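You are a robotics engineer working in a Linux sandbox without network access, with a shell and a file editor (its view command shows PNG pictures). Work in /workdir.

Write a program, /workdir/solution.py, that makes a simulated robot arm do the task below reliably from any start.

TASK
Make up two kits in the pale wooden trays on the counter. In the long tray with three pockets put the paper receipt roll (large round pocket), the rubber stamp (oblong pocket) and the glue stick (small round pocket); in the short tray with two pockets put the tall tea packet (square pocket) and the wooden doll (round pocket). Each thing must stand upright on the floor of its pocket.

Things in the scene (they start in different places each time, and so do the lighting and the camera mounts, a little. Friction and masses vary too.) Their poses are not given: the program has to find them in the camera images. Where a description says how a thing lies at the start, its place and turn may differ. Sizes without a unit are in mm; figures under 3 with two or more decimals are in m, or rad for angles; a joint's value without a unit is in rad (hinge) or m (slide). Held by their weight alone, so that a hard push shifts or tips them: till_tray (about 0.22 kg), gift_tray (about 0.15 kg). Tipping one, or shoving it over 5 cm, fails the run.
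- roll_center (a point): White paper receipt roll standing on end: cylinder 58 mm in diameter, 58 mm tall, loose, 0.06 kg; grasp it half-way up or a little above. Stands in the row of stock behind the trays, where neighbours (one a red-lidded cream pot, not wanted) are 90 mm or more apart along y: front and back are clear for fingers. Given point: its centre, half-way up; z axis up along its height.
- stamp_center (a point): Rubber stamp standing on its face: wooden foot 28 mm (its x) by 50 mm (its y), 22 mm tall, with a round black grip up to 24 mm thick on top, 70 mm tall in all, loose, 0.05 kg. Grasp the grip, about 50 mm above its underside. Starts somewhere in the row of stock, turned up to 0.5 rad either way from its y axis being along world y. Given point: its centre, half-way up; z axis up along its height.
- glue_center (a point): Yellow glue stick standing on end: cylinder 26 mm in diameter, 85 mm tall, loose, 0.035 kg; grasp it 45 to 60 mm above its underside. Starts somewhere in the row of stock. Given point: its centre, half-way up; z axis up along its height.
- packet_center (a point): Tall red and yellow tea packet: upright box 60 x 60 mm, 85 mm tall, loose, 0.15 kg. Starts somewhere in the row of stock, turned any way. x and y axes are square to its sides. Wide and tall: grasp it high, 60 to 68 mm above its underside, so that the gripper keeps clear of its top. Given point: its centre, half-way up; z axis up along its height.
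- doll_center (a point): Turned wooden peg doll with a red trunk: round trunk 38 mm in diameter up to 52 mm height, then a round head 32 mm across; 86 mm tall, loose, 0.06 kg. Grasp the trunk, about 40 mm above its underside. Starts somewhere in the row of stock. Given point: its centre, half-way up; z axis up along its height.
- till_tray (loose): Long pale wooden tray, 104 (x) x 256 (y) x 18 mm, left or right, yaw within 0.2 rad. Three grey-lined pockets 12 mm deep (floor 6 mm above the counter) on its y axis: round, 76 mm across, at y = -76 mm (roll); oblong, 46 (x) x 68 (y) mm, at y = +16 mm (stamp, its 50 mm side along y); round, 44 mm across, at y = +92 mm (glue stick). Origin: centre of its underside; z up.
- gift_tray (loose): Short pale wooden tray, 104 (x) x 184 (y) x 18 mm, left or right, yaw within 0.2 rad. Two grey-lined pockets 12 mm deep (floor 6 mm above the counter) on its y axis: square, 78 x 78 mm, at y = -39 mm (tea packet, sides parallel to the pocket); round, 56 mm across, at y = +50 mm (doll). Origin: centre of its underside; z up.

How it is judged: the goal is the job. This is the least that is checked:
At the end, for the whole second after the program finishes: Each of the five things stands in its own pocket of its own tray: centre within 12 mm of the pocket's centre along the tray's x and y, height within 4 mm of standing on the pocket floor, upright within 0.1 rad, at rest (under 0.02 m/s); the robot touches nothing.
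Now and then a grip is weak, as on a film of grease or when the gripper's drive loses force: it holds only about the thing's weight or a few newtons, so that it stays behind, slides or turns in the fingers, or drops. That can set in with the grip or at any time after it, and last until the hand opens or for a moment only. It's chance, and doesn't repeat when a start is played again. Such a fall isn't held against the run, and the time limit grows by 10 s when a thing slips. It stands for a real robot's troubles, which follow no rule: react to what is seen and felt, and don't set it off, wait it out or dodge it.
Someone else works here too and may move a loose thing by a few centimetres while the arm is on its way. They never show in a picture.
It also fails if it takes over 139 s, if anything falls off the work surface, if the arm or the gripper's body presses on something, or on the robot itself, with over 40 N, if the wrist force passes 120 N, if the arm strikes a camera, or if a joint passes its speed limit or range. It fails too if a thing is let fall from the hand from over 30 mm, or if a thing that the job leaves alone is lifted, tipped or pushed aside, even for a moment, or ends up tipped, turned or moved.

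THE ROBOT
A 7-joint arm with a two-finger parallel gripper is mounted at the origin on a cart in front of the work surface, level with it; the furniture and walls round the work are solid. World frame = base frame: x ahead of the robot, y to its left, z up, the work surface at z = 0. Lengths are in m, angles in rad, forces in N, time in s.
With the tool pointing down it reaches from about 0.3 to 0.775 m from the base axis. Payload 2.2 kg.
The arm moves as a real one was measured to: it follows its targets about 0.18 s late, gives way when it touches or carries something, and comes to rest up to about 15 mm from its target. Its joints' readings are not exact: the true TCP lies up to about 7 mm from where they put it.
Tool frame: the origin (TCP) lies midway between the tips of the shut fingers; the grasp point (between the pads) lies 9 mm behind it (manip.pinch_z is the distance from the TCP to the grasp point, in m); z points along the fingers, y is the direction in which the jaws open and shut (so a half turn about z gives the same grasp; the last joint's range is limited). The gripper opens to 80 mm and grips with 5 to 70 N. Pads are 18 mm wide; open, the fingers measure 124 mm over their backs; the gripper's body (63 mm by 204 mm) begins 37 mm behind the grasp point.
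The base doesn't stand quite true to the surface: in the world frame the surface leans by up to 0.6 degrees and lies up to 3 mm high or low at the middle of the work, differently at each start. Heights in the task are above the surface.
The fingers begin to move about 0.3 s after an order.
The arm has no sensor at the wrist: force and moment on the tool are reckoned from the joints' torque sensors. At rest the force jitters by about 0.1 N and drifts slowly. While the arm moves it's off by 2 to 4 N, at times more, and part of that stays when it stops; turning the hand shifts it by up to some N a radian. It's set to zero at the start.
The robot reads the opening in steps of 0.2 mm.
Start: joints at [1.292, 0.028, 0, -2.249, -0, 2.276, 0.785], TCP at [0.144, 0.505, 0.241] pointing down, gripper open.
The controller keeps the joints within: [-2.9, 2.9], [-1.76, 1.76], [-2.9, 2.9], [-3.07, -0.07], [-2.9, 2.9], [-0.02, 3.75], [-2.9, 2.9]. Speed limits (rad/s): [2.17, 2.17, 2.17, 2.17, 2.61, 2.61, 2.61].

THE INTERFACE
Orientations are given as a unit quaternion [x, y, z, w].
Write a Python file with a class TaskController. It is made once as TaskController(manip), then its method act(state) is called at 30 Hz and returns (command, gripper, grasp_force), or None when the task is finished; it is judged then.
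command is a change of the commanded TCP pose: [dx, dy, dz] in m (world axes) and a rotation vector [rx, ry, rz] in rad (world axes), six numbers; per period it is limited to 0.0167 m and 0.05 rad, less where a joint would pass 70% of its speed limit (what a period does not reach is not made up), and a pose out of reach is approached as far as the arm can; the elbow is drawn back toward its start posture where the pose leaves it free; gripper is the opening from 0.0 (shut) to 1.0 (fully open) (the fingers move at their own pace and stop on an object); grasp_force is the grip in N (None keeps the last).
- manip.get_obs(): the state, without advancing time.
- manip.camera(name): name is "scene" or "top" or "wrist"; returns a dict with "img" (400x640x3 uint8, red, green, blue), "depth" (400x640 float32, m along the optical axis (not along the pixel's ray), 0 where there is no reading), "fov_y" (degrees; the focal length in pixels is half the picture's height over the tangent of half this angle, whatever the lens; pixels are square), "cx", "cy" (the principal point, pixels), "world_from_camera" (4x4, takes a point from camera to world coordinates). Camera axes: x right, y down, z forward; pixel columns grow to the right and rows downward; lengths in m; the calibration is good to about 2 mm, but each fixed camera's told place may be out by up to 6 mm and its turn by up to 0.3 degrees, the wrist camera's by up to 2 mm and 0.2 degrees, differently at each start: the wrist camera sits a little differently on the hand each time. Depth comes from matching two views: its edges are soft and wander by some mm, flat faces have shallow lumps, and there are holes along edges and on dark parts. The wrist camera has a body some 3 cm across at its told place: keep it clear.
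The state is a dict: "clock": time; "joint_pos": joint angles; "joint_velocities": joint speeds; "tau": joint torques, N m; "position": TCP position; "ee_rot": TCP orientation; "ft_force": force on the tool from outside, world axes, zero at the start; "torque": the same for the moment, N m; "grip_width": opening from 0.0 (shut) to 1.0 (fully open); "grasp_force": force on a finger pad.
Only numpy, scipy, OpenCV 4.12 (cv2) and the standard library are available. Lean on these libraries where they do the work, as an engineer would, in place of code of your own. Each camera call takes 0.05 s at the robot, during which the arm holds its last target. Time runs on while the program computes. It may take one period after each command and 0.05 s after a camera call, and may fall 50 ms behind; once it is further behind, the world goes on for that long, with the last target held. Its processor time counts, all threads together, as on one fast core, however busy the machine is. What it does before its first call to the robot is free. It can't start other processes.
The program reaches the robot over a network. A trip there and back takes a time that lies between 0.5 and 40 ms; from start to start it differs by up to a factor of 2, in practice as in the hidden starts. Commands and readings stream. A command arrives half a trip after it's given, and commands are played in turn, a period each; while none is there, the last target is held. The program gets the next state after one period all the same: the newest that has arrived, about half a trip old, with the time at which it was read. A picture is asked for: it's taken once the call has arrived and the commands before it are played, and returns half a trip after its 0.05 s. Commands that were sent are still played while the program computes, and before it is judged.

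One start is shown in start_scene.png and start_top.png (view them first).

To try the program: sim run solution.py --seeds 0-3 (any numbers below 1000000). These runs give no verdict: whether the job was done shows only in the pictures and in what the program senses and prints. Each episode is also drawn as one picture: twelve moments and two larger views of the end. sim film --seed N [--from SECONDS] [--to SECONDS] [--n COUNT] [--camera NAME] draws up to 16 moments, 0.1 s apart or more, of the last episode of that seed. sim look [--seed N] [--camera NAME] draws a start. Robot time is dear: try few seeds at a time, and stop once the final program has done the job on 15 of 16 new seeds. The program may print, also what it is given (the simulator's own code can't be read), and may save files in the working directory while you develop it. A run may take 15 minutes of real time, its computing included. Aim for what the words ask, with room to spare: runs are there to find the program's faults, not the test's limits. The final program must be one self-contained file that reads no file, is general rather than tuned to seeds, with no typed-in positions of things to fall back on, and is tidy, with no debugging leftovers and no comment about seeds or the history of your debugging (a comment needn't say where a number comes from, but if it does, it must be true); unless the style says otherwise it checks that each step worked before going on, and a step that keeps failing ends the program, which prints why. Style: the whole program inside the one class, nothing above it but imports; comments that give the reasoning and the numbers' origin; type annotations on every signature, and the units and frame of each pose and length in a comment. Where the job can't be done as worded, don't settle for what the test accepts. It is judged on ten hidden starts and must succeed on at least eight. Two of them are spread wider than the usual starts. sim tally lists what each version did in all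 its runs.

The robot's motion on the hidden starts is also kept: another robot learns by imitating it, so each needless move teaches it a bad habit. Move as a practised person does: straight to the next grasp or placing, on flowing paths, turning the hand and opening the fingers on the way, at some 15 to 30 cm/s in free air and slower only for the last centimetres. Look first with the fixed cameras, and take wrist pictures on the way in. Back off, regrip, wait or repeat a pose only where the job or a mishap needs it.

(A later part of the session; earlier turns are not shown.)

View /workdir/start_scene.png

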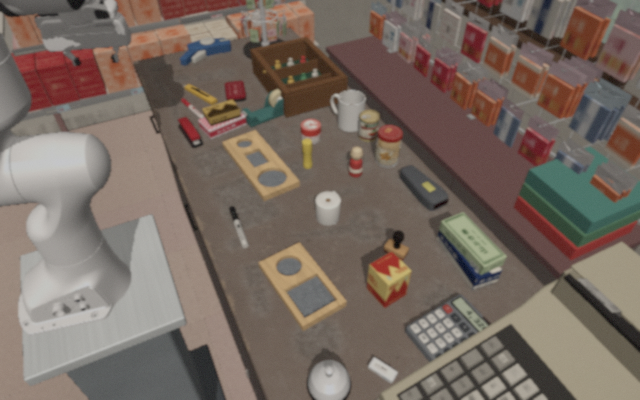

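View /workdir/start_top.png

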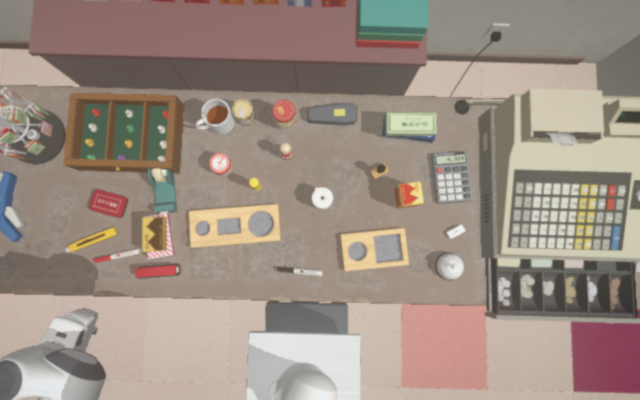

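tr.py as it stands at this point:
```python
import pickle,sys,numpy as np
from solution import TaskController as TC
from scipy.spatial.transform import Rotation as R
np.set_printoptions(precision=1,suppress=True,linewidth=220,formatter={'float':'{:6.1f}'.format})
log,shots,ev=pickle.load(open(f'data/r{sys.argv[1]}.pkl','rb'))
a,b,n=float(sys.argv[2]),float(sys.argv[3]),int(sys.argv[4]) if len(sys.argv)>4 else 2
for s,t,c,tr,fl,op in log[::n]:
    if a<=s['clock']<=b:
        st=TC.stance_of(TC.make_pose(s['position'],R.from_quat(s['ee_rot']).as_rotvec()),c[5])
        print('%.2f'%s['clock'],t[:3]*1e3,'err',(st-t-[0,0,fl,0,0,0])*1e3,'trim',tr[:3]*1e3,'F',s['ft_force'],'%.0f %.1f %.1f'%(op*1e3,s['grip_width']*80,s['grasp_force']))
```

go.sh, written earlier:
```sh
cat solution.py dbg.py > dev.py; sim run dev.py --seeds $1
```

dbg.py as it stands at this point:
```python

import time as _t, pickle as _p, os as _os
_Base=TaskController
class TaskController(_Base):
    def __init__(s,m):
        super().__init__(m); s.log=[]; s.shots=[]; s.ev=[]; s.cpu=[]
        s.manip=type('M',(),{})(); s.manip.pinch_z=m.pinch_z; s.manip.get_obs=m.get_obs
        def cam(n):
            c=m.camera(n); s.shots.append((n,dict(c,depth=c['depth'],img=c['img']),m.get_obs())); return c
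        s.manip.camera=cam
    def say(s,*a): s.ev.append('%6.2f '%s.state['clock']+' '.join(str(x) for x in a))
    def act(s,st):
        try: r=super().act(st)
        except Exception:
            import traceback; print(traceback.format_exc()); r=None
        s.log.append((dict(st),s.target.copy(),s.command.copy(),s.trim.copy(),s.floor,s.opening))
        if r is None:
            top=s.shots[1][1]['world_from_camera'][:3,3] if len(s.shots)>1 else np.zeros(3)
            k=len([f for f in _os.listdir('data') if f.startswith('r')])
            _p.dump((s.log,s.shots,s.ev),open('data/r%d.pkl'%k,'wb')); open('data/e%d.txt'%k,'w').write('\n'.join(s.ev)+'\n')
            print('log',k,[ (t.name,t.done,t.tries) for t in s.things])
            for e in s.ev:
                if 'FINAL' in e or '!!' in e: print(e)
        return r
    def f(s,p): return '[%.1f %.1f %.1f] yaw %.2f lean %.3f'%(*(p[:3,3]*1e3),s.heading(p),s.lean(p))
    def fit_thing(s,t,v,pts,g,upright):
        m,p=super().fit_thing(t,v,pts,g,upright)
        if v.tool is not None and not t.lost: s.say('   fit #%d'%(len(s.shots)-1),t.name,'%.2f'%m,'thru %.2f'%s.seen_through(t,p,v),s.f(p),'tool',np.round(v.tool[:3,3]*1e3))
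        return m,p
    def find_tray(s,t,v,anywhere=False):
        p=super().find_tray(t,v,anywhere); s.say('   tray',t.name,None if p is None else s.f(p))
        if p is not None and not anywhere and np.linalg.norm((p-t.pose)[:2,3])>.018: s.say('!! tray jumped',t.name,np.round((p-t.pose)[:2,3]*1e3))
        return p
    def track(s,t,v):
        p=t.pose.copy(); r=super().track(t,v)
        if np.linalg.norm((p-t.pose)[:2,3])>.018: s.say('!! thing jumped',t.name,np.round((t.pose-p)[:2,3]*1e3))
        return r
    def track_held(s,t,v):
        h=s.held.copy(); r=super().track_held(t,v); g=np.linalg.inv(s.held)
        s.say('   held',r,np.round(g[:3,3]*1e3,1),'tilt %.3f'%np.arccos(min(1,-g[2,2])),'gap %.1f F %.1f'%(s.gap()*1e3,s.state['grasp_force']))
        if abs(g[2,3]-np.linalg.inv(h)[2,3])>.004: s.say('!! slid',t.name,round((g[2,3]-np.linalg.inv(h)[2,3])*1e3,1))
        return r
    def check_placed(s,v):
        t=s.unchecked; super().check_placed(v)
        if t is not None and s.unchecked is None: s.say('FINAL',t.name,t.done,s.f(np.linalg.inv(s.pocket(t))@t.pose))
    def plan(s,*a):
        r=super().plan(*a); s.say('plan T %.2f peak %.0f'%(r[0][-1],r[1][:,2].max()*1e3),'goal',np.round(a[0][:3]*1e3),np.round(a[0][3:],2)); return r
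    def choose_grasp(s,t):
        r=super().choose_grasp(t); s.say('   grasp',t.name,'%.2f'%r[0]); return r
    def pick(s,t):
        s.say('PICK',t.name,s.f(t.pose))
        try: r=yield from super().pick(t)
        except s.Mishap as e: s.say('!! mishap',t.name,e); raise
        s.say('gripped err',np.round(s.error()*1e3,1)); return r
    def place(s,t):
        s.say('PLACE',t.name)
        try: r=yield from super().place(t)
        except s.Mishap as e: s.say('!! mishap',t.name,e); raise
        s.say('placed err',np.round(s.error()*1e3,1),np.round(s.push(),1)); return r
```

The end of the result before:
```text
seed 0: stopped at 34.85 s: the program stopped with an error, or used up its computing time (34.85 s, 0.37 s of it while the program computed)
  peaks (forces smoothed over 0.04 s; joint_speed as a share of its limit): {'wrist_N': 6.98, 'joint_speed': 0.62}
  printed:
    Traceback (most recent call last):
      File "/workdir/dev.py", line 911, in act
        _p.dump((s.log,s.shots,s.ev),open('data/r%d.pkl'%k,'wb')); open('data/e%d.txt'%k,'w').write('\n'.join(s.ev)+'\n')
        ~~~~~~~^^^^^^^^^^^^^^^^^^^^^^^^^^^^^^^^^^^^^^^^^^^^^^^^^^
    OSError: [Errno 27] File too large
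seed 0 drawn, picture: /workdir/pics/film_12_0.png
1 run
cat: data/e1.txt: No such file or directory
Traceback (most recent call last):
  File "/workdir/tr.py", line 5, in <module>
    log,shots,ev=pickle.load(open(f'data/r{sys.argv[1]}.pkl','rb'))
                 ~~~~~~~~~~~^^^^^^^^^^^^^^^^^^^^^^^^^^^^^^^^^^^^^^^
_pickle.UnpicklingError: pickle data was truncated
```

```bash
cd /workdir; ls -la data/r1.pkl; rm data/r1.pkl; df -h . | tail -1; python3 - <<'E'
s=open('dbg.py').read()
s=s.replace("_p.dump((s.log,s.shots,s.ev),open('data/r%d.pkl'%k,'wb'));","""sh=[(n,dict(c,depth=np.uint16(np.clip(c['depth'],0,6)*1e4),img=cv2.imencode('.jpg',c['img'])[1]),o) for n,c,o in s.shots[:100]]
            _p.dump((s.log,sh,s.ev),open('data/r%d.pkl'%k,'wb'));""")
open('dbg.py','w').write(s)
E
```

View /workdir/pics/film_12_0.png

```text
-rw-r--r-- 1 agent agent 67108864 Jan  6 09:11 data/r1.pkl
/dev/vda        252G  2.0G   80G   3% /
```

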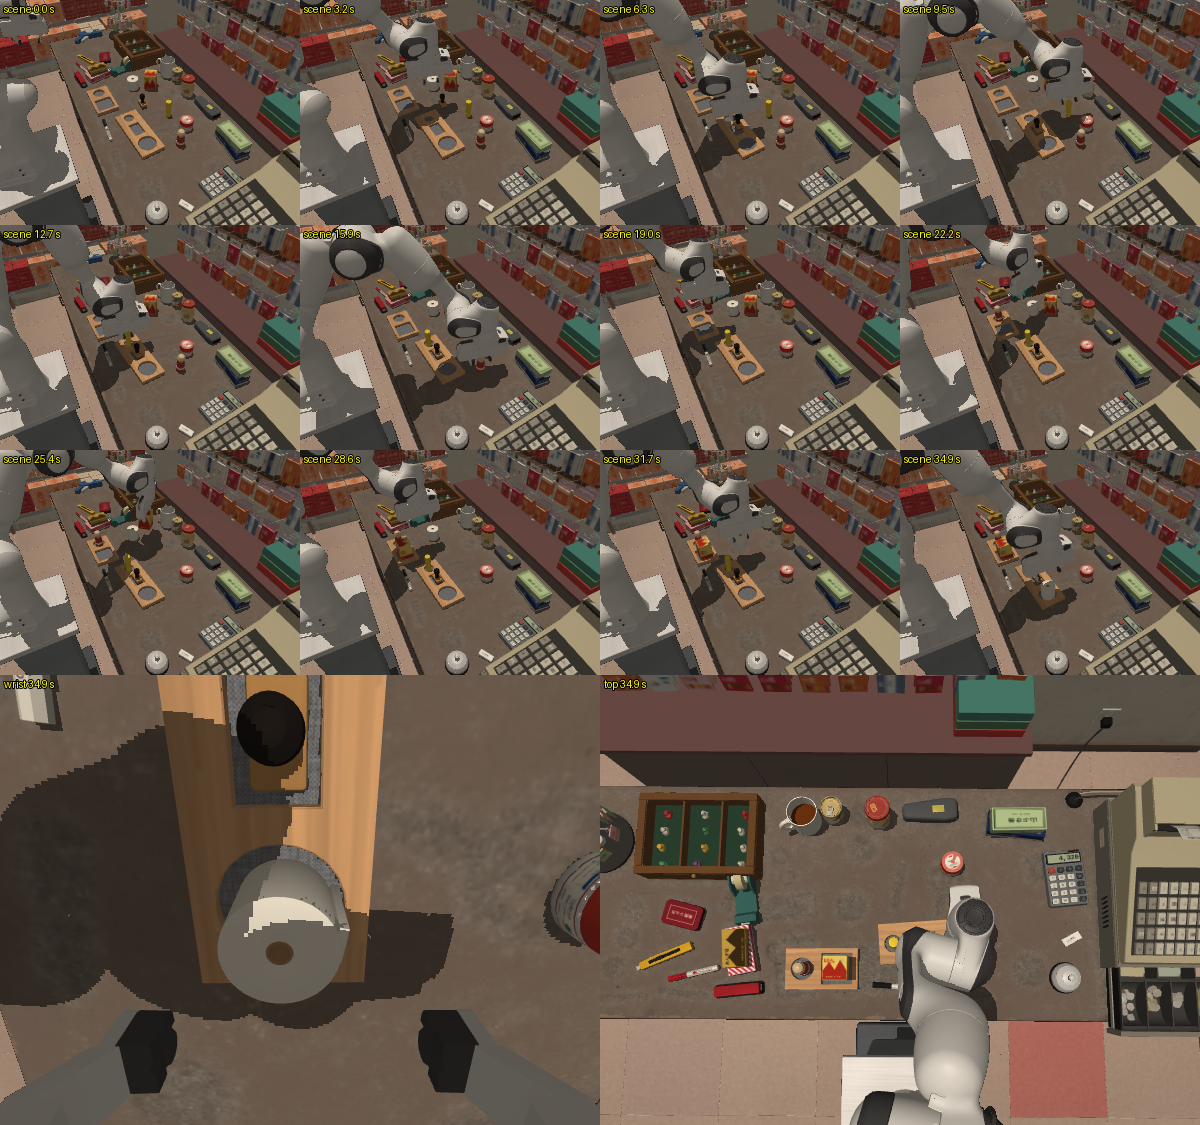

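```bash
cd /workdir; sh go.sh 1-4; cat data/e1.txt
```

```text
seed 1: ran (34.7 s, 0.52 s of it while the program computed)
  peaks (forces smoothed over 0.04 s; joint_speed as a share of its limit): {'wrist_N': 9.74, 'joint_speed': 0.49}
  printed:
    log 1 [('roll', True, 0), ('stamp', True, 0), ('glue', True, 0), ('packet', True, 0), ('doll', True, 0)]
      8.78 FINAL glue True [-1.7 0.3 0.2] yaw 0.00 lean 0.013
      8.78 !! thing jumped packet [-11. -17.]
     14.52 FINAL packet True [0.9 -1.7 0.3] yaw -1.56 lean 0.005
     20.82 FINAL stamp True [-0.5 0.1 -0.1] yaw -0.02 lean 0.008
     26.38 FINAL roll True [-0.8 2.0 -0.0] yaw 0.00 lean 0.004
     33.26 FINAL doll True [-2.0 -3.7 0.2] yaw 0.70 lean 0.019
seed 2: ran (33.02 s, 0.46 s of it while the program computed)
  peaks (forces smoothed over 0.04 s; joint_speed as a share of its limit): {'wrist_N': 10.88, 'joint_speed': 0.45}; upsets: ['roll was moved 19 mm at 3.5 s']
  printed:
    log 3 [('roll', True, 0), ('stamp', True, 0), ('glue', True, 0), ('packet', True, 0), ('doll', True, 0)]
      8.14 FINAL glue True [-0.8 -2.8 -0.1] yaw 0.17 lean 0.015
     14.97 FINAL doll True [1.6 -0.9 -0.1] yaw 0.00 lean 0.026
     20.27 FINAL packet True [-1.3 3.0 -0.0] yaw -0.02 lean 0.004
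     26.32 FINAL stamp True [1.9 -1.6 -0.3] yaw 0.01 lean 0.017
     31.62 FINAL roll True [1.2 -1.4 -0.2] yaw 0.17 lean 0.007
seed 3: ran (33.95 s, 0.47 s of it while the program computed)
  peaks (forces smoothed over 0.04 s; joint_speed as a share of its limit): {'wrist_N': 6.07, 'joint_speed': 0.47}; upsets: ['roll was moved 25 mm at 6.1 s']
  printed:
    log 2 [('roll', True, 0), ('stamp', True, 0), ('glue', True, 0), ('packet', True, 0), ('doll', True, 0)]
      8.12 FINAL stamp True [-1.2 0.3 -0.3] yaw -0.03 lean 0.016
     15.14 FINAL glue True [2.4 -1.4 -0.1] yaw 0.17 lean 0.024
     21.52 FINAL packet True [1.0 -1.9 -0.0] yaw -0.01 lean 0.009
     21.52 !! thing jumped roll [-18.  18.]
     27.01 FINAL roll True [1.1 -0.7 -0.2] yaw 0.00 lean 0.010
     32.54 FINAL doll True [0.5 -0.7 -0.0] yaw 0.35 lean 0.028
seed 4: ran (35.19 s, 0.47 s of it while the program computed)
  peaks (forces smoothed over 0.04 s; joint_speed as a share of its limit): {'wrist_N': 4.43, 'joint_speed': 0.61}
  printed:
    log 4 [('roll', True, 0), ('stamp', True, 0), ('glue', True, 0), ('packet', True, 0), ('doll', True, 0)]
      8.72 FINAL roll True [-1.1 0.2 -0.1] yaw 0.00 lean 0.002
     14.52 FINAL doll True [0.2 0.6 0.1] yaw -0.17 lean 0.024
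     20.45 FINAL packet True [0.9 -0.6 0.1] yaw -0.01 lean 0.005
     27.35 FINAL stamp True [3.0 0.1 -0.2] yaw 3.13 lean 0.007
     33.77 FINAL glue True [3.3 -2.5 0.0] yaw 0.00 lean 0.019
seed 1 drawn, picture: /workdir/pics/film_16_1.png
seed 2 drawn, picture: /workdir/pics/film_16_2.png
seed 3 drawn, picture: /workdir/pics/film_16_3.png
seed 4 drawn, picture: /workdir/pics/film_16_4.png
4 run
  0.15    tray long tray [422.9 -113.5 0.0] yaw -0.00 lean 0.000
  0.15    tray short tray [477.8 214.3 0.0] yaw 0.03 lean 0.000
  0.57    grasp roll 0.11
  0.60    grasp stamp 0.25
  0.63    grasp glue 0.07
  0.67    grasp packet 0.35
  0.70    grasp doll 20.10
  0.70 PICK glue [645.6 205.2 0.0] yaw 0.00 lean 0.000
  0.70    grasp glue 0.07
  0.70 plan T 3.10 peak 242 goal [646. 205.  48.] [-0.   -0.    1.22]
  1.01    fit #2 glue inf thru 0.00 [645.6 205.2 0.0] yaw 0.00 lean 0.000 tool [146. 505. 237.]
  1.59    fit #3 glue inf thru 0.00 [645.6 205.2 0.0] yaw 0.00 lean 0.000 tool [223. 468. 232.]
  2.13    fit #4 glue inf thru 0.05 [645.6 205.2 0.0] yaw 0.00 lean 0.000 tool [346. 380. 213.]
  2.72    fit #5 glue 0.04 thru 0.00 [657.3 196.7 0.1] yaw 0.00 lean 0.002 tool [472. 299. 197.]
  3.26    fit #6 glue 0.07 thru 0.00 [655.7 194.7 0.2] yaw 0.00 lean 0.003 tool [601. 216. 160.]
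  5.04    fit #7 glue 0.04 thru 0.00 [654.2 194.9 0.4] yaw 0.00 lean 0.009 tool [658. 195.  49.]
  5.04    held True [ 3.   0.2 48.9] tilt 0.010 gap 25.2 F 30.0
  5.04 gripped err [ 2.1  0.2  0.   5.6  1.3 -8.9]
  5.04 PLACE glue
  5.04 plan T 2.01 peak 102 goal [438. -30.  54.] [ 0.   -0.01  1.21]
  5.59    fit #8 glue 0.06 thru 0.00 [656.3 193.5 8.3] yaw 0.01 lean 0.006 tool [659. 194.  57.]
  5.59    held True [ 2.9  0.2 49. ] tilt 0.008 gap 25.2 F 30.0
  5.59    tray long tray None
  6.14    fit #9 glue 0.02 thru 0.00 [602.3 114.1 45.6] yaw -0.03 lean 0.007 tool [606. 114.  95.]
  6.14    held True [ 3.   0.2 48.9] tilt 0.009 gap 25.2 F 30.0
  6.14    tray long tray None
  6.72    fit #10 glue 0.05 thru 0.00 [484.6 -2.1 46.4] yaw -0.04 lean 0.011 tool [488.  -2.  95.]
  6.72    held True [ 2.9  0.2 48.9] tilt 0.009 gap 25.2 F 30.0
  6.72    tray long tray [430.2 -124.2 0.0] yaw 0.01 lean 0.000
  7.59 placed err [ -3.    2.2   1.6  -7.5  13.6 -13.8] [ 0.9  0.7 -0.1]
  7.62    grasp roll 0.18
  7.66    grasp stamp 0.19
  7.69    grasp packet 0.38
  7.72    grasp doll 2.16
  7.99 PICK packet [560.6 6.0 0.0] yaw -0.30 lean 0.000
  7.99    grasp packet 0.38
  7.99 plan T 1.63 peak 130 goal [561.   6.  54.] [-0.   -0.    1.28]
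  8.78    fit #11 glue 0.04 thru 0.00 [427.3 -31.9 6.2] yaw 0.01 lean 0.013 tool [437. -29.  88.]
  8.78 FINAL glue True [-1.7 0.3 0.2] yaw 0.00 lean 0.013
  8.78    fit #11 packet 0.02 thru 0.00 [549.6 -10.7 0.4] yaw -1.15 lean 0.002 tool [437. -29.  88.]
  8.78 !! thing jumped packet [-11. -17.]
  8.78    grasp packet 1.14
  8.78 plan T 1.52 peak 127 goal [550. -11.  55.] [-0.   -0.    1.99]
  9.12    fit #12 packet 0.03 thru 0.00 [550.1 -12.0 0.2] yaw -1.15 lean 0.002 tool [464. -22. 132.]
  9.47    fit #13 packet 0.03 thru 0.00 [550.0 -12.4 0.3] yaw -1.15 lean 0.002 tool [473. -17. 127.]
  9.82    fit #14 packet 0.05 thru 0.00 [549.6 -13.7 0.3] yaw -1.15 lean 0.002 tool [507. -13. 126.]
 11.40    fit #15 packet 0.01 thru 0.00 [548.6 -14.4 0.4] yaw -1.15 lean 0.009 tool [552. -13.  55.]
 11.40    held True [ 0.6  3.4 54.5] tilt 0.002 gap 59.9 F 30.0
 11.40 gripped err [  2.1   0.6   0.3  -5.1  -3.7 -10.3]
 11.40 PLACE packet
 11.40 plan T 1.48 peak 96 goal [492. 165.  60.] [ 0.   -0.    1.59]
 11.92    fit #16 packet 0.02 thru 0.00 [547.1 -13.1 2.9] yaw -1.15 lean 0.013 tool [551. -12.  57.]
 11.92    held True [ 0.5  3.4 54.5] tilt 0.005 gap 59.9 F 30.0
 11.92    tray short tray None
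 12.22    fit #17 packet 0.02 thru 0.00 [540.2 29.7 20.7] yaw -1.25 lean 0.012 tool [543.  31.  75.]
 12.22    held True [ 0.5  2.9 54.5] tilt 0.005 gap 59.9 F 30.0
 12.22    tray short tray None
 12.57    fit #18 packet 0.01 thru 0.00 [513.7 122.7 34.9] yaw -1.42 lean 0.008 tool [517. 123.  90.]
 12.57    held True [ 0.5  2.9 54.6] tilt 0.009 gap 59.9 F 30.0
 12.57    tray short tray [485.6 205.1 0.0] yaw 0.06 lean 0.000
 13.34 placed err [-0.4 -1.2  2.  -6.8  5.5  4.5] [-7.5 -2.2 21. ]
 13.38    grasp roll 0.06
 13.41    grasp stamp 0.38
 13.44    grasp doll 3.70
 13.74 PICK stamp [684.9 -8.8 0.0] yaw 0.19 lean 0.000
 13.74    grasp stamp 0.38
 13.74 plan T 2.00 peak 129 goal [685.  -9.  45.] [-0.   -0.    1.41]
 14.52    fit #19 packet 0.05 thru 0.00 [488.8 164.4 6.3] yaw -1.51 lean 0.005 tool [498. 161.  94.]
 14.52 FINAL packet True [0.9 -1.7 0.3] yaw -1.56 lean 0.005
 14.52    fit #19 stamp inf thru 0.00 [684.9 -8.8 0.0] yaw 0.19 lean 0.000 tool [498. 161.  94.]
 14.90    fit #20 stamp 0.24 thru 0.00 [684.8 -11.7 -0.1] yaw 0.06 lean 0.001 tool [550. 104. 138.]
 15.31    fit #21 stamp 0.07 thru 0.00 [682.8 -12.8 -0.0] yaw 0.08 lean 0.004 tool [627.  27. 118.]
 17.12    fit #22 stamp 0.06 thru 0.00 [681.0 -12.5 0.4] yaw 0.06 lean 0.030 tool [685. -13.  46.]
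 17.12    held True [ 2.6 -1.3 46.1] tilt 0.032 gap 22.8 F 30.0
 17.12 gripped err [  2.3  -0.5   0.4  -2.8  -1.7 -16.1]
 17.12 PLACE stamp
 17.12 plan T 1.99 peak 117 goal [ 433. -109.   51.] [ 0.   -0.03  1.23]
 17.68    fit #23 stamp 0.07 thru 0.00 [681.7 -11.5 6.7] yaw 0.07 lean 0.033 tool [686. -12.  53.]
 17.68    held True [ 2.5 -1.4 46.1] tilt 0.036 gap 22.8 F 30.0
 17.68    tray long tray None
 18.23    fit #24 stamp 0.07 thru 0.00 [631.0 -45.7 68.6] yaw 0.02 lean 0.019 tool [634. -47. 115.]
 18.23    held True [ 2.6 -1.3 46. ] tilt 0.031 gap 22.8 F 30.0
 18.23    tray long tray [430.9 -127.4 0.0] yaw 0.01 lean 0.000
 18.77    fit #25 stamp 0.07 thru 0.00 [486.5 -103.8 54.5] yaw -0.02 lean 0.019 tool [ 490. -105.  101.]
 18.77    held True [ 2.6 -1.4 46. ] tilt 0.031 gap 22.8 F 30.0
 18.77    tray long tray [429.6 -125.9 0.0] yaw 0.02 lean 0.000
 19.64 placed err [ -1.1   2.7   2.7 -11.4   8.2  -8.8] [-1.5  1.2 -0. ]
 19.68    grasp roll 0.03
 19.71    grasp doll 2.17
 20.04 PICK roll [621.1 -107.4 0.0] yaw 0.00 lean 0.000
 20.04    grasp roll 0.03
 20.04 plan T 1.76 peak 112 goal [ 621. -107.   29.] [-0.   -0.    1.22]
 20.82    fit #26 stamp 0.04 thru 0.00 [428.8 -109.8 5.9] yaw -0.01 lean 0.008 tool [ 443. -111.   86.]
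 20.82 FINAL stamp True [-0.5 0.1 -0.1] yaw -0.02 lean 0.008
 20.82    fit #26 roll 0.00 thru 0.00 [617.4 -108.4 3.1] yaw 0.00 lean 0.001 tool [ 443. -111.   86.]
 21.34    fit #27 roll 0.11 thru 0.00 [618.1 -109.5 -0.0] yaw -0.00 lean 0.001 tool [ 552. -100.  121.]
 23.09    fit #28 roll 0.06 thru 0.00 [618.3 -108.5 -0.0] yaw -0.00 lean 0.004 tool [ 620. -111.   30.]
 23.09    held True [ 1.8 -2.2 30. ] tilt 0.004 gap 56.5 F 30.0
 23.09 gripped err [ 2.  -1.1  0.6  3.5 -3.3 -0.1]
 23.09 PLACE roll
 23.09 plan T 1.57 peak 73 goal [ 433. -204.   35.] [ 0.   -0.    1.24]
 23.61    fit #29 roll 0.05 thru 0.00 [618.5 -108.5 4.0] yaw 0.00 lean 0.002 tool [ 620. -111.   34.]
 23.61    held True [ 1.7 -2.1 30. ] tilt 0.005 gap 56.5 F 30.0
 23.61    tray long tray None
 23.99    fit #30 roll 0.05 thru 0.00 [577.0 -142.4 29.2] yaw -0.02 lean 0.004 tool [ 579. -144.   59.]
 23.99    held True [ 1.8 -2.1 30. ] tilt 0.004 gap 56.5 F 30.0
 23.99    tray long tray [429.9 -126.4 0.0] yaw 0.01 lean 0.000
 24.34    fit #31 roll 0.05 thru 0.00 [492.3 -189.7 37.0] yaw -0.02 lean 0.010 tool [ 494. -192.   67.]
 24.34    held True [ 1.7 -2.1 30. ] tilt 0.005 gap 56.5 F 30.0
 24.34    tray long tray [428.3 -127.0 0.0] yaw 0.01 lean 0.000
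 25.21 placed err [ -2.6   3.2   2.1  -4.8  11.8 -19.8] [-0.5  1.   1.6]
 25.24    grasp doll 3.06
 25.61 PICK doll [650.1 262.5 0.0] yaw 0.00 lean 0.000
 25.61    grasp doll 3.06
 25.61 plan T 2.97 peak 127 goal [650. 262.  42.] [-0.  -0.   0.7]
 26.38    fit #32 roll 0.10 thru 0.00 [428.3 -201.0 6.0] yaw 0.01 lean 0.004 tool [ 438. -200.   68.]
 26.38 FINAL roll True [-0.8 2.0 -0.0] yaw 0.00 lean 0.004
 26.38    fit #32 doll inf thru 0.00 [650.1 262.5 0.0] yaw 0.00 lean 0.000 tool [ 438. -200.   68.]
 26.93    fit #33 doll inf thru 0.00 [650.1 262.5 0.0] yaw 0.00 lean 0.000 tool [494. -72. 126.]
 27.44    fit #34 doll inf thru 0.00 [650.1 262.5 0.0] yaw 0.00 lean 0.000 tool [542.  52. 128.]
 27.99    fit #35 doll 0.12 thru 0.00 [649.2 262.4 0.3] yaw 0.00 lean 0.000 tool [599. 184. 122.]
 30.00    fit #36 doll 0.02 thru 0.00 [648.7 262.9 -0.1] yaw 0.00 lean 0.018 tool [652. 264.  43.]
 30.00    held True [ 3.6 -0.  42.6] tilt 0.015 gap 29.8 F 29.9
 30.00 gripped err [ 2.8  1.1  0.5 -3.  -1.   6.8]
 30.00 PLACE doll
 30.00 plan T 1.47 peak 84 goal [485. 257.  48.] [0.01 0.01 1.46]
 30.52    fit #37 doll 0.03 thru 0.00 [649.4 264.9 6.7] yaw 0.01 lean 0.017 tool [653. 265.  50.]
 30.52    held True [ 3.6 -0.1 42.8] tilt 0.013 gap 29.8 F 29.9
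 30.52    tray short tray None
 30.82    fit #38 doll 0.03 thru 0.00 [619.5 265.4 25.4] yaw 0.18 lean 0.012 tool [623. 266.  68.]
 30.82    held True [ 3.6 -0.1 42.7] tilt 0.013 gap 29.8 F 29.9
 30.82    tray short tray [489.9 206.4 0.0] yaw 0.05 lean 0.000
 31.14    fit #39 doll 0.02 thru 0.00 [555.5 267.9 35.7] yaw 0.47 lean 0.007 tool [559. 270.  78.]
 31.14    held True [ 3.6 -0.1 42.6] tilt 0.015 gap 29.8 F 29.9
 31.14    tray short tray [488.0 207.2 0.0] yaw 0.05 lean 0.000
 32.08 placed err [ -4.7  -5.    1.8  -3.1  16.3 -14.5] [-8.3 -0.4 25.2]
 33.26    fit #40 doll 0.04 thru 0.00 [483.6 253.3 6.2] yaw 0.75 lean 0.019 tool [492. 256. 118.]
 33.26 FINAL doll True [-2.0 -3.7 0.2] yaw 0.70 lean 0.019
```

```bash
cd /workdir; python3 tr.py 1 3 7.9 2; python3 tr.py 1 12.6 13.8 1;  python3 tr.py 1 31.3 32.5 1
```

```bash
cd /workdir; sim film --seed 1 --from 5.9 --to 7.0 --n 8 --camera scene
```

```text
3.05 [ 620.0  219.3  141.9] err [ -61.3   27.2   31.7   -7.9  -25.9  -19.5] trim [   0.0    0.0    0.0] F [   0.4    1.3    0.6] 54 54.1 0.0
3.12 [ 633.1  211.4  131.6] err [ -55.7   22.1   36.3  -10.0  -29.2  -21.5] trim [   0.0    0.0    0.0] F [   2.1    1.8    0.7] 54 54.1 0.0
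3.18 [ 646.2  202.8  114.2] err [ -51.4   18.0   47.2  -12.8  -30.7  -22.9] trim [   0.0    0.0    0.0] F [  -0.8    0.7    0.3] 54 54.1 0.0
3.33 [ 647.4  201.1  111.5] err [ -22.2   -1.0   31.2  -17.1  -29.6  -24.6] trim [  -0.0   -0.0    0.0] F [   0.6    1.0    0.7] 54 54.1 0.0
3.39 [ 647.6  200.4  110.8] err [ -13.4   -5.9   21.7  -18.8  -25.8  -23.7] trim [  -0.0   -0.3    0.0] F [   0.6   -0.8    1.1] 54 54.1 0.0
3.46 [ 647.6  200.1  110.6] err [  -7.7   -8.2   12.2  -20.5  -20.5  -21.3] trim [  -0.4   -1.6    0.0] F [   0.6   -0.4    1.4] 54 54.1 0.0
3.52 [ 647.6  199.9  110.5] err [  -4.5   -8.5    4.3  -21.7  -15.4  -19.2] trim [  -1.1   -3.3   -0.0] F [   3.4    2.2   -1.2] 54 54.1 0.0
3.59 [ 647.6  199.8  110.5] err [  -2.8   -6.9   -0.8  -20.8  -12.1  -17.6] trim [  -1.6   -4.2   -0.3] F [   1.6    1.4   -1.3] 54 54.1 0.0
3.66 [ 649.5  198.7  105.9] err [  -3.7   -2.8    1.5  -18.1  -11.1  -14.1] trim [  -1.9   -4.3   -0.8] F [  -0.3    0.5   -1.2] 54 54.1 0.0
3.73 [ 652.5  196.8   95.3] err [  -6.1    2.7   11.7  -14.3  -11.7   -9.7] trim [  -2.1   -3.9   -0.8] F [   0.4    2.0   -2.0] 54 54.1 0.0
3.79 [ 654.5  195.6   82.3] err [  -7.4    6.8   25.1  -10.4  -13.0   -6.6] trim [  -2.1   -3.2   -0.6] F [  -0.8    2.8   -1.4] 54 54.1 0.0
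3.86 [ 655.2  195.1   72.1] err [  -6.9    8.3   34.8   -7.1  -13.3   -6.4] trim [  -2.0   -2.6   -0.5] F [  -0.9    2.1    0.4] 54 54.1 0.0
3.92 [ 655.4  195.0   64.2] err [  -6.1    7.5   39.0   -5.5  -10.1   -8.8] trim [  -2.0   -2.0   -0.4] F [   1.5    2.0    3.3] 54 54.1 0.0
3.99 [ 655.5  194.9   58.3] err [  -5.0    5.2   37.4   -5.2   -6.0  -12.4] trim [  -2.1   -1.6   -0.3] F [  -1.3    0.6    0.9] 54 54.1 0.0
4.06 [ 655.5  194.9   54.6] err [  -4.1    2.6   31.0   -5.4   -3.1  -15.4] trim [  -2.5   -1.5   -0.3] F [   0.3    0.8   -0.5] 54 54.1 0.0
4.12 [ 655.6  194.9   52.3] err [  -3.4    0.5   22.5   -5.6   -0.8  -17.5] trim [  -2.9   -1.7   -0.2] F [   0.3   -0.9    0.2] 54 54.1 0.0
4.19 [ 655.6  194.9   49.9] err [  -2.9   -0.9   15.0   -5.5    1.0  -19.1] trim [  -3.3   -1.9   -0.2] F [   0.6   -0.9   -0.8] 54 54.1 0.0
4.26 [ 655.6  194.9   48.4] err [  -2.5   -1.3    8.7   -4.8    2.3  -20.1] trim [  -3.6   -2.1   -0.1] F [   0.3    0.2    0.5] 54 54.1 0.0
4.33 [ 655.6  194.9   48.4] err [  -2.0   -0.9    3.5   -3.4    3.0  -20.2] trim [  -3.9   -2.2   -0.2] F [  -1.7    1.7   -0.4] 0 54.1 0.0
4.39 [ 655.6  194.9   48.4] err [  -1.4   -0.1    0.5   -1.3    3.2  -20.0] trim [  -4.0   -2.1   -0.3] F [  -1.7    1.0   -1.9] 0 54.1 0.0
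4.46 [ 655.6  194.9   48.4] err [  -0.8    0.7   -0.8    0.7    3.3  -19.4] trim [  -4.0   -1.9   -0.5] F [  -0.8   -0.6   -1.0] 0 54.1 0.0
4.53 [ 655.6  194.9   48.4] err [  -0.1    1.4   -0.8    2.3    2.6  -18.2] trim [  -4.0   -1.7   -0.6] F [  -0.5   -0.4   -2.0] 0 54.1 0.0
4.59 [ 655.6  194.9   48.4] err [   0.7    1.8   -0.1    3.4    1.1  -16.7] trim [  -3.9   -1.4   -0.5] F [  -0.9    0.3   -1.0] 0 54.1 0.0
4.66 [ 655.6  194.9   48.4] err [   1.5    1.8    0.5    4.2   -0.2  -15.3] trim [  -3.6   -1.2   -0.3] F [  -1.3   -0.1   -0.1] 0 52.4 0.0
4.72 [ 655.6  194.9   48.4] err [   2.0    1.6    0.7    4.6   -0.7  -14.1] trim [  -3.3   -1.0   -0.1] F [  -1.1    0.9   -0.6] 0 47.0 0.0
4.79 [ 655.6  194.9   48.4] err [   2.1    1.1    0.6    4.8   -0.4  -13.1] trim [  -3.1   -0.9   -0.0] F [  -0.5    1.3    0.0] 0 40.7 0.0
4.86 [ 655.6  194.9   48.4] err [   2.1    0.7    0.4    4.9    0.1  -12.1] trim [  -2.8   -0.9    0.0] F [   0.2    0.7    1.0] 0 34.2 0.0
4.92 [ 655.6  194.9   48.4] err [   2.1    0.4    0.2    5.2    0.6  -11.1] trim [  -2.5   -0.8    0.0] F [  -0.5    0.4    0.9] 0 27.6 0.0
5.08 [ 655.6  194.9   49.2] err [   2.1    0.2   -0.6    5.7    1.3   -8.2] trim [  -2.2   -0.8   -0.0] F [  -0.0    0.3    3.8] 0 25.2 30.0
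5.14 [ 655.6  194.9   51.0] err [   2.1    0.2   -2.1    5.7    1.4   -7.2] trim [  -2.0   -0.8   -0.0] F [   0.4    0.7    4.4] 0 25.2 30.0
5.21 [ 655.5  194.8   54.4] err [   2.1    0.3   -5.4    5.7    1.4   -6.3] trim [  -1.7   -0.7    0.0] F [   0.6    0.9    3.4] 0 25.2 30.0
5.28 [ 655.3  194.6   59.3] err [   2.4    0.5  -10.1    5.5    1.2   -5.0] trim [  -1.4   -0.7   -0.0] F [   0.6    1.3    1.5] 0 25.2 30.0
5.34 [ 654.4  193.7   65.6] err [   3.4    1.5  -15.9    5.3    0.8   -3.3] trim [  -1.1   -0.7   -0.0] F [  -0.1    1.3    0.8] 0 25.2 30.0
5.41 [ 651.6  190.8   72.8] err [   6.5    4.4  -21.9    4.7   -0.2   -1.0] trim [  -0.8   -0.6   -0.0] F [  -0.1    0.3    1.0] 0 25.2 30.0
5.47 [ 641.5  180.4   82.4] err [  17.0   14.5  -28.9    3.2   -0.4    2.0] trim [  -0.5   -0.5   -0.0] F [  -0.3    0.6   -1.4] 0 25.2 30.0
5.62 [ 622.2  160.5   90.1] err [  37.7   29.2  -24.2    0.2   -6.0    2.3] trim [  -0.4   -0.4   -0.0] F [  -1.6    1.6   -0.9] 0 25.2 30.0
5.69 [ 609.9  147.7   93.1] err [  49.2   36.4  -20.1    0.1   -8.9   -2.8] trim [  -0.3   -0.4   -0.0] F [   1.2    2.0   -0.2] 0 25.2 30.0
5.76 [ 597.5  134.9   95.4] err [  58.2   42.0  -16.3   -0.5   -7.9  -10.1] trim [  -0.3   -0.3   -0.0] F [   2.8    1.3    0.1] 0 25.2 30.0
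5.83 [ 585.0  122.1   97.2] err [  63.7   44.7  -13.1   -1.3   -5.4  -18.5] trim [  -0.2   -0.2   -0.0] F [   1.4    2.2   -1.1] 0 25.2 30.0
5.89 [ 572.5  109.2   98.7] err [  67.0   45.3  -10.7   -1.4   -3.1  -24.9] trim [  -0.2   -0.2   -0.0] F [   1.1    2.8   -0.3] 0 25.2 30.0
5.96 [ 560.0   96.3   99.9] err [  68.7   44.5   -9.0   -1.1   -0.9  -29.5] trim [  -0.1   -0.2   -0.1] F [  -0.4    1.0   -0.8] 0 25.2 30.0
6.03 [ 541.2   76.9  101.2] err [  75.5   49.8   -8.2   -1.0    1.4  -32.3] trim [  -0.1   -0.1   -0.2] F [   2.6    0.2   -0.1] 0 25.2 30.0
6.17 [ 519.3   54.3  102.0] err [  67.7   40.9   -6.3   -0.5    5.7  -36.2] trim [  -0.1   -0.1   -0.8] F [  -0.4    0.4   -0.6] 0 25.2 30.0
6.24 [ 506.8   41.4  102.0] err [  67.8   41.9   -5.4   -0.2    7.6  -37.4] trim [  -0.1   -0.1   -1.3] F [   0.0    0.5    0.5] 0 25.2 30.0
6.31 [ 494.3   28.5  101.6] err [  68.9   44.8   -4.2    0.2    8.4  -37.0] trim [  -0.1   -0.1   -1.7] F [   1.0    1.5   -0.8] 0 25.2 30.0
6.38 [ 481.8   15.5  100.7] err [  68.4   46.0   -3.2   -0.0    9.1  -35.9] trim [  -0.0   -0.1   -2.1] F [  -0.1    1.2   -0.9] 0 25.2 30.0
6.44 [ 469.3    2.7   98.8] err [  66.7   44.8   -1.6   -0.5    9.9  -36.1] trim [  -0.0   -0.0   -2.7] F [   1.4    2.4    0.8] 0 25.2 30.0
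6.51 [ 457.5   -9.5   95.5] err [  64.0   42.0    1.5   -0.9   10.9  -37.0] trim [  -0.0   -0.0   -3.1] F [   1.5    1.0   -0.0] 0 25.2 30.0
6.58 [ 448.1  -19.2   90.4] err [  59.1   36.7    6.2   -1.0   11.7  -38.3] trim [  -0.0   -0.0   -2.7] F [   1.4    1.6   -1.3] 0 25.2 30.0
6.64 [ 439.1  -27.5   80.1] err [  54.1   30.7   15.6   -1.2   11.6  -43.3] trim [  -0.0   -0.0   -2.2] F [   1.4    2.5    0.4] 0 25.2 30.0
6.79 [ 436.6  -28.8   78.5] err [  27.3    5.4   10.2   -2.1   10.6  -48.6] trim [   0.0   -0.0   -1.8] F [   0.5   -0.1   -1.6] 0 25.2 30.0
6.86 [ 435.4  -29.3   78.1] err [  18.6   -0.7    5.8   -3.4   12.4  -49.7] trim [   0.3   -0.3   -1.4] F [   1.7    0.3   -0.0] 0 25.2 30.0
6.92 [ 434.8  -29.6   78.0] err [  11.6   -3.6    1.0   -4.5   15.8  -45.8] trim [   1.0   -1.0   -1.2] F [   2.4    0.7   -0.9] 0 25.2 30.0
6.99 [ 434.4  -29.7   78.0] err [   6.3   -4.2   -2.5   -5.4   18.2  -40.4] trim [   1.5   -1.6   -1.5] F [   2.1    0.3    0.4] 0 25.2 30.0
7.06 [ 433.6  -30.4   75.5] err [   3.9   -2.7   -2.1   -5.7   18.5  -35.3] trim [   1.7   -1.9   -2.4] F [   1.5   -1.4   -1.2] 0 25.2 30.0
7.12 [ 432.6  -31.3   70.2] err [   3.6   -0.1    2.2   -5.6   17.3  -31.0] trim [   1.8   -1.9   -2.8] F [  -0.8   -1.1    0.1] 0 25.2 30.0
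7.19 [ 432.1  -31.8   64.0] err [   3.8    2.1    8.0   -5.3   16.1  -27.6] trim [   2.0   -1.6   -2.3] F [   0.2   -0.4   -0.4] 0 25.2 30.0
7.26 [ 432.0  -31.9   59.4] err [   2.6    3.5   11.8   -4.6   16.9  -24.4] trim [   2.1   -1.3   -1.9] F [   0.1    0.0   -0.2] 0 25.2 30.0
7.33 [ 431.9  -31.9   56.5] err [   0.5    4.2   12.8   -4.2   17.9  -20.7] trim [   2.0   -0.8   -1.5] F [  -0.6    0.6    1.3] 0 25.2 30.0
7.39 [ 431.9  -31.9   54.7] err [  -1.4    4.3   11.5   -4.5   17.5  -17.8] trim [   1.6   -0.3   -1.2] F [   0.1   -0.3    0.5] 0 25.2 30.0
7.46 [ 431.9  -32.0   53.9] err [  -2.4    3.8    8.5   -5.5   16.4  -15.8] trim [   1.2    0.1   -1.0] F [  -1.8    1.3   -0.8] 0 25.2 30.0
7.53 [ 431.9  -32.0   53.9] err [  -2.8    3.0    4.7   -6.6   15.2  -14.5] trim [   0.8    0.4   -0.8] F [  -1.2    0.9    1.3] 0 25.2 30.0
7.59 [ 431.9  -32.0   53.9] err [  -3.0    2.2    1.6   -7.5   13.6  -13.8] trim [   0.6    0.5   -0.8] F [   1.1    1.3   -0.1] 54 25.2 30.0
7.66 [ 431.9  -32.0   53.9] err [  -2.1    1.9    1.4   -7.5    9.2  -13.5] trim [   0.6    0.5   -0.8] F [   0.8    0.5    2.3] 54 25.2 30.0
7.72 [ 431.9  -32.0   53.9] err [  -1.7    1.7    1.5   -7.1    7.2  -13.6] trim [   0.6    0.5   -0.8] F [   1.9    0.9    1.0] 54 25.2 30.0
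7.79 [ 431.9  -32.0   53.9] err [  -1.6    1.5    1.5   -6.7    6.4  -14.0] trim [   0.6    0.5   -0.8] F [   1.7    1.0    2.1] 54 25.2 30.0
7.86 [ 431.9  -32.0   53.9] err [  -1.5    1.4    1.5   -6.2    6.0  -14.4] trim [   0.6    0.5   -0.8] F [   1.5    0.8    1.9] 54 25.2 30.0
12.61 [ 492.3  162.5   83.6] err [  14.8  -16.2    6.2   -7.1    3.3   54.9] trim [   0.2    0.5   -1.2] F [   2.0    4.3   -0.2] 0 59.9 30.0
12.64 [ 492.1  162.8   83.1] err [  11.3   -9.8    5.5   -7.9    6.8   40.7] trim [   0.2    0.5   -1.1] F [   1.0    5.3   -0.7] 0 59.9 30.0
12.68 [ 491.9  163.0   82.9] err [   8.2   -4.5    4.6   -8.7    9.7   29.8] trim [   0.2    0.6   -1.0] F [   2.3    5.0   -0.5] 0 59.9 30.0
12.71 [ 491.8  163.1   82.8] err [   5.4   -0.6    3.5   -9.4   12.2   21.6] trim [   0.3    0.9   -0.9] F [   1.9    3.5   -1.9] 0 59.9 30.0
12.74 [ 491.8  163.1   82.7] err [   2.9    2.2    2.4  -10.1   14.5   16.0] trim [   0.4    1.4   -0.9] F [   1.3    3.7   -0.3] 0 59.9 30.0
12.78 [ 491.7  163.1   82.7] err [   0.8    3.9    1.1  -10.8   16.8   12.6] trim [   0.3    1.9   -0.9] F [   0.7    3.5   -2.0] 0 59.9 30.0
12.81 [ 491.6  163.5   81.9] err [  -0.8    4.3    0.6  -11.4   18.8   11.6] trim [   0.2    2.2   -1.0] F [   1.4    3.7   -2.6] 0 59.9 30.0
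12.84 [ 491.4  164.1   80.2] err [  -1.9    3.9    0.8  -11.8   20.2   11.9] trim [  -0.0    2.4   -1.2] F [   3.3    3.0   -1.5] 0 59.9 30.0
12.88 [ 491.2  164.7   77.9] err [  -2.5    2.9    1.8  -12.0   21.0   12.5] trim [  -0.3    2.5   -1.3] F [   2.1    2.9   -1.6] 0 59.9 30.0
12.91 [ 491.0  165.1   75.1] err [  -2.8    1.8    3.4  -12.3   21.4   12.4] trim [  -0.5    2.5   -1.3] F [   3.3    2.4   -2.6] 0 59.9 30.0
12.94 [ 490.9  165.5   71.9] err [  -3.0    0.8    5.5  -12.6   21.6   11.9] trim [  -0.8    2.5   -1.2] F [   2.4    3.3   -1.4] 0 59.9 30.0
12.97 [ 490.8  165.6   69.2] err [  -3.0   -0.1    7.3  -12.9   21.7   11.0] trim [  -1.0    2.5   -1.1] F [   3.0    2.1   -1.0] 0 59.9 30.0
13.01 [ 490.8  165.7   66.7] err [  -2.9   -0.6    8.8  -12.9   21.2   10.2] trim [  -1.3    2.4   -1.0] F [   2.5   -0.1   -0.1] 0 59.9 30.0
13.04 [ 490.8  165.7   64.6] err [  -2.6   -0.9   10.0  -12.6   20.2    9.6] trim [  -1.4    2.3   -0.9] F [   2.3    1.6    0.1] 0 59.9 30.0
13.07 [ 490.8  165.8   62.7] err [  -2.3   -1.0   10.9  -12.1   18.5    9.0] trim [  -1.5    2.3   -0.8] F [   1.8    2.5   -0.8] 0 59.9 30.0
13.11 [ 490.8  165.8   61.8] err [  -1.9   -1.0   10.6  -11.3   16.5    8.2] trim [  -1.6    2.3   -0.7] F [   1.9    2.1   -1.0] 0 59.9 30.0
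13.14 [ 490.8  165.8   60.9] err [  -1.5   -1.0   10.1  -10.4   14.4    7.3] trim [  -1.7    2.2   -0.6] F [   1.4    1.6   -0.6] 0 59.9 30.0
13.18 [ 490.8  165.8   60.1] err [  -1.2   -0.9    9.4   -9.6   12.3    6.6] trim [  -1.7    2.2   -0.6] F [   0.6    1.6   -0.5] 0 59.9 30.0
13.21 [ 490.8  165.8   59.6] err [  -0.9   -0.9    8.2   -8.8   10.5    6.0] trim [  -1.7    2.2   -0.5] F [   0.6    2.4    0.9] 0 59.9 30.0
13.24 [ 490.8  165.8   59.6] err [  -0.7   -1.0    6.4   -8.2    9.0    5.4] trim [  -1.8    2.1   -0.5] F [   2.6    3.3   -1.1] 0 59.9 30.0
13.28 [ 490.8  165.8   59.6] err [  -0.6   -1.0    4.7   -7.7    7.8    5.0] trim [  -1.8    2.1   -0.4] F [   3.2    3.6   -0.6] 0 59.9 30.0
13.31 [ 490.8  165.8   59.6] err [  -0.6   -1.1    3.1   -7.3    6.9    4.7] trim [  -1.8    2.0   -0.4] F [   2.1    3.3   -1.0] 0 59.9 30.0
13.34 [ 490.8  165.8   59.6] err [  -0.4   -1.2    2.0   -6.8    5.5    4.5] trim [  -1.8    2.0   -0.4] F [  -5.0    0.9   20.2] 80 59.9 30.0
13.38 [ 490.8  165.8   59.6] err [   0.3   -1.0    2.2   -5.9    3.0    4.3] trim [  -1.8    2.0   -0.4] F [   3.4    2.1    0.1] 80 59.9 30.0
13.41 [ 490.8  165.8   59.6] err [   0.5   -1.0    2.1   -5.6    2.0    4.2] trim [  -1.8    2.0   -0.4] F [   2.2    1.4    1.3] 80 59.9 30.0
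13.44 [ 490.8  165.8   59.6] err [   0.6   -1.1    2.1   -5.5    1.6    4.1] trim [  -1.8    2.0   -0.4] F [   2.0    2.4    2.3] 80 59.9 30.0
13.47 [ 490.8  165.8   59.6] err [   0.6   -1.1    2.1   -5.4    1.4    4.1] trim [  -1.8    2.0   -0.4] F [   2.1    2.5    2.8] 80 59.9 30.0
13.51 [ 490.8  165.8   59.6] err [   0.6   -1.1    2.1   -5.4    1.4    4.1] trim [  -1.8    2.0   -0.4] F [   2.2    2.7    2.7] 80 59.9 30.0
13.54 [ 490.8  165.8   59.6] err [   0.6   -1.1    2.1   -5.4    1.4    4.1] trim [  -1.8    2.0   -0.4] F [   2.4    2.7    2.5] 80 59.9 30.0
13.57 [ 490.8  165.8   59.6] err [   0.6   -1.1    2.1   -5.4    1.4    4.1] trim [  -1.8    2.0   -0.4] F [   2.2    2.5    2.4] 80 59.9 30.0
13.61 [ 490.8  165.8   59.6] err [   0.6   -1.1    2.1   -5.4    1.4    4.1] trim [  -1.8    2.0   -0.4] F [   2.3    2.5    2.4] 80 59.9 30.0
13.64 [ 490.8  165.8   59.6] err [   0.6   -1.1    2.1   -5.4    1.4    4.1] trim [  -1.8    2.0   -0.4] F [   2.3    2.4    2.4] 80 59.9 30.0
13.68 [ 490.8  165.8   59.6] err [   0.6   -1.1    2.1   -5.4    1.4    4.1] trim [  -1.8    2.0   -0.4] F [   2.2    2.3    2.5] 80 60.1 7.9
13.71 [ 490.8  165.8   59.6] err [   0.7   -1.1    2.1   -5.3    1.2    4.0] trim [  -1.8    2.0   -0.4] F [   2.7    2.9    1.5] 80 61.6 0.0
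13.74 [ 490.8  165.8   59.6] err [   0.8   -1.0    2.1   -5.2    0.8    4.0] trim [  -1.7    1.9   -0.2] F [   2.5    2.9    1.4] 80 64.0 0.0
13.78 [ 490.8  165.8   60.6] err [   0.8   -1.0    1.0   -5.1    0.5    4.0] trim [  -1.6    1.8   -0.0] F [   3.0    3.0    0.5] 80 66.9 0.0
31.31 [ 491.8  259.3   73.3] err [  20.2    9.1    2.5   -0.8    6.7  -67.6] trim [   1.0    0.8   -0.6] F [  -0.4    0.9   -1.5] 0 29.8 29.9
31.34 [ 491.7  259.4   73.2] err [  15.9    8.5    1.5   -0.9    7.3  -53.7] trim [   1.7    1.4   -0.6] F [   0.7    0.2   -0.3] 0 29.8 29.9
31.38 [ 491.7  259.4   73.2] err [  12.5    7.9    0.4   -0.8    8.1  -43.1] trim [   2.4    2.0   -0.7] F [   2.0    1.7    0.0] 0 29.8 29.9
31.41 [ 491.7  259.4   73.2] err [   9.9    7.3   -0.7   -0.7    8.6  -35.0] trim [   3.0    2.6   -0.9] F [   0.9    1.9    0.7] 0 29.8 29.9
31.44 [ 491.7  259.5   73.2] err [   7.9    6.6   -1.5   -0.7    8.8  -28.8] trim [   3.5    3.0   -1.2] F [  -0.0    1.6    0.1] 0 29.8 29.9
31.48 [ 491.7  259.5   73.2] err [   6.6    5.9   -2.1   -0.6    8.7  -24.0] trim [   3.9    3.3   -1.4] F [   1.1    0.8   -0.2] 0 29.8 29.9
31.51 [ 491.7  259.5   73.2] err [   5.5    5.3   -2.6   -0.4    8.5  -20.4] trim [   4.2    3.6   -1.6] F [   1.3    0.5   -1.2] 0 29.8 29.9
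31.54 [ 491.3  259.5   72.4] err [   5.1    4.8   -2.0   -0.3    8.2  -19.4] trim [   4.4    3.8   -1.8] F [   1.1    0.6   -1.2] 0 29.8 29.9
31.57 [ 490.5  259.5   70.7] err [   5.2    4.3   -0.5   -0.3    7.9  -20.6] trim [   4.6    3.9   -2.0] F [  -0.3    1.6   -0.0] 0 29.8 29.9
31.61 [ 489.7  259.5   68.3] err [   5.4    3.8    2.0   -0.3    7.6  -22.5] trim [   4.8    4.0   -2.1] F [  -0.6    2.2    0.7] 0 29.8 29.9
31.64 [ 489.1  259.4   65.3] err [   5.6    3.5    5.2   -0.4    7.3  -24.1] trim [   4.9    4.1   -2.1] F [   0.3    2.2   -0.6] 0 29.8 29.9
31.68 [ 488.6  259.4   61.8] err [   5.6    3.1    8.8   -0.5    7.0  -24.6] trim [   4.9    4.2   -1.9] F [   0.7    2.7   -1.2] 0 29.8 29.9
31.71 [ 488.4  259.4   58.8] err [   5.3    2.8   11.8   -0.7    6.9  -23.5] trim [   5.0    4.3   -1.7] F [   0.8    2.6   -1.0] 0 29.8 29.9
31.74 [ 488.3  259.4   56.2] err [   4.5    2.4   14.1   -1.0    7.5  -21.4] trim [   5.0    4.3   -1.5] F [   0.9    2.2   -0.3] 0 29.8 29.9
31.77 [ 488.2  259.4   53.9] err [   3.4    1.9   15.5   -1.6    8.9  -19.1] trim [   4.9    4.4   -1.4] F [   0.5    2.9   -1.3] 0 29.8 29.9
31.81 [ 488.2  259.4   51.9] err [   1.8    1.2   16.2   -2.6   11.1  -16.8] trim [   4.8    4.4   -1.2] F [  -0.3    2.4    0.2] 0 29.8 29.9
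31.84 [ 488.2  259.5   50.3] err [  -0.0    0.1   16.0   -3.7   13.6  -14.9] trim [   4.6    4.3   -1.1] F [   1.0    1.6    1.5] 0 29.8 29.9
31.88 [ 488.2  259.5   49.5] err [  -1.8   -0.9   14.8   -4.6   15.8  -13.8] trim [   4.3    4.2   -1.0] F [  -0.4    1.9    0.0] 0 29.8 29.9
31.91 [ 488.2  259.5   48.6] err [  -3.2   -2.0   13.2   -5.0   17.3  -13.3] trim [   4.0    4.0   -0.9] F [   2.0    2.8   -1.6] 0 29.8 29.9
31.94 [ 488.2  259.5   47.7] err [  -4.2   -3.0   11.4   -5.1   18.1  -13.4] trim [   3.6    3.7   -0.8] F [   1.3    3.9   -0.8] 0 29.8 29.9
31.98 [ 488.2  259.5   47.6] err [  -4.7   -3.9    8.8   -5.0   18.4  -13.7] trim [   3.2    3.4   -0.7] F [   1.0    2.8    1.1] 0 29.8 29.9
32.01 [ 488.2  259.5   47.6] err [  -4.9   -4.5    6.2   -4.6   18.2  -14.1] trim [   2.9    3.1   -0.7] F [   2.4    1.9   -0.2] 0 29.8 29.9
32.04 [ 488.2  259.5   47.6] err [  -4.8   -4.8    3.8   -4.0   17.5  -14.3] trim [   2.6    2.7   -0.6] F [   2.2    1.0   -0.4] 0 29.8 29.9
32.08 [ 488.2  259.5   47.6] err [  -4.7   -5.0    1.8   -3.1   16.3  -14.5] trim [   2.6    2.7   -0.6] F [  -8.3    0.8   24.8] 66 29.8 31.1
32.11 [ 488.2  259.5   47.6] err [  -4.2   -4.3    1.9   -1.3   13.1  -13.8] trim [   2.6    2.7   -0.6] F [   0.3    0.6    1.2] 66 29.8 30.0
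32.14 [ 488.2  259.5   47.6] err [  -3.7   -3.7    2.1   -0.3   10.3  -13.0] trim [   2.6    2.7   -0.6] F [   0.1    1.2   -0.7] 66 29.8 29.9
32.17 [ 488.2  259.5   47.6] err [  -3.4   -3.3    2.2    0.0    8.4  -12.3] trim [   2.6    2.7   -0.6] F [   0.5    0.9   -1.1] 66 29.8 29.9
32.21 [ 488.2  259.5   47.6] err [  -3.3   -3.0    2.2    0.1    6.9  -11.6] trim [   2.6    2.7   -0.6] F [  -0.3    0.8   -0.9] 66 29.8 29.9
32.24 [ 488.2  259.5   47.6] err [  -3.2   -2.8    2.1   -0.1    5.8  -10.9] trim [   2.6    2.7   -0.6] F [   1.0    0.2   -0.4] 66 29.8 29.9
32.27 [ 488.2  259.5   47.6] err [  -3.2   -2.6    2.1   -0.5    5.0  -10.4] trim [   2.6    2.7   -0.6] F [   0.6   -0.0    0.1] 66 29.8 29.9
32.31 [ 488.2  259.5   47.6] err [  -3.1   -2.5    2.1   -0.9    4.3   -9.8] trim [   2.6    2.7   -0.6] F [   0.2    0.5    0.4] 66 29.8 29.9
32.34 [ 488.2  259.5   47.6] err [  -3.1   -2.4    2.1   -1.3    3.8   -9.4] trim [   2.6    2.7   -0.6] F [   0.1    1.0   -0.0] 66 29.8 29.9
32.38 [ 488.2  259.5   47.6] err [  -3.1   -2.4    2.0   -1.8    3.3   -9.1] trim [   2.6    2.7   -0.6] F [  -0.0    1.2    0.7] 66 29.8 29.9
32.41 [ 488.2  259.5   47.6] err [  -3.1   -2.3    2.0   -2.2    2.9   -8.8] trim [   2.6    2.7   -0.6] F [  -0.0    1.4    1.1] 66 30.1 15.8
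32.44 [ 488.2  259.5   47.6] err [  -3.0   -2.3    2.0   -2.6    2.5   -8.5] trim [   2.6    2.7   -0.6] F [   0.2    1.4    1.0] 66 31.5 0.1
32.48 [ 488.2  259.5   48.2] err [  -3.0   -2.3    1.4   -3.0    2.1   -8.3] trim [   2.6    2.7   -0.6] F [   0.1    1.2    0.9] 66 33.9 0.0
```

```text
picture: /workdir/pics/part_0_1.png
```

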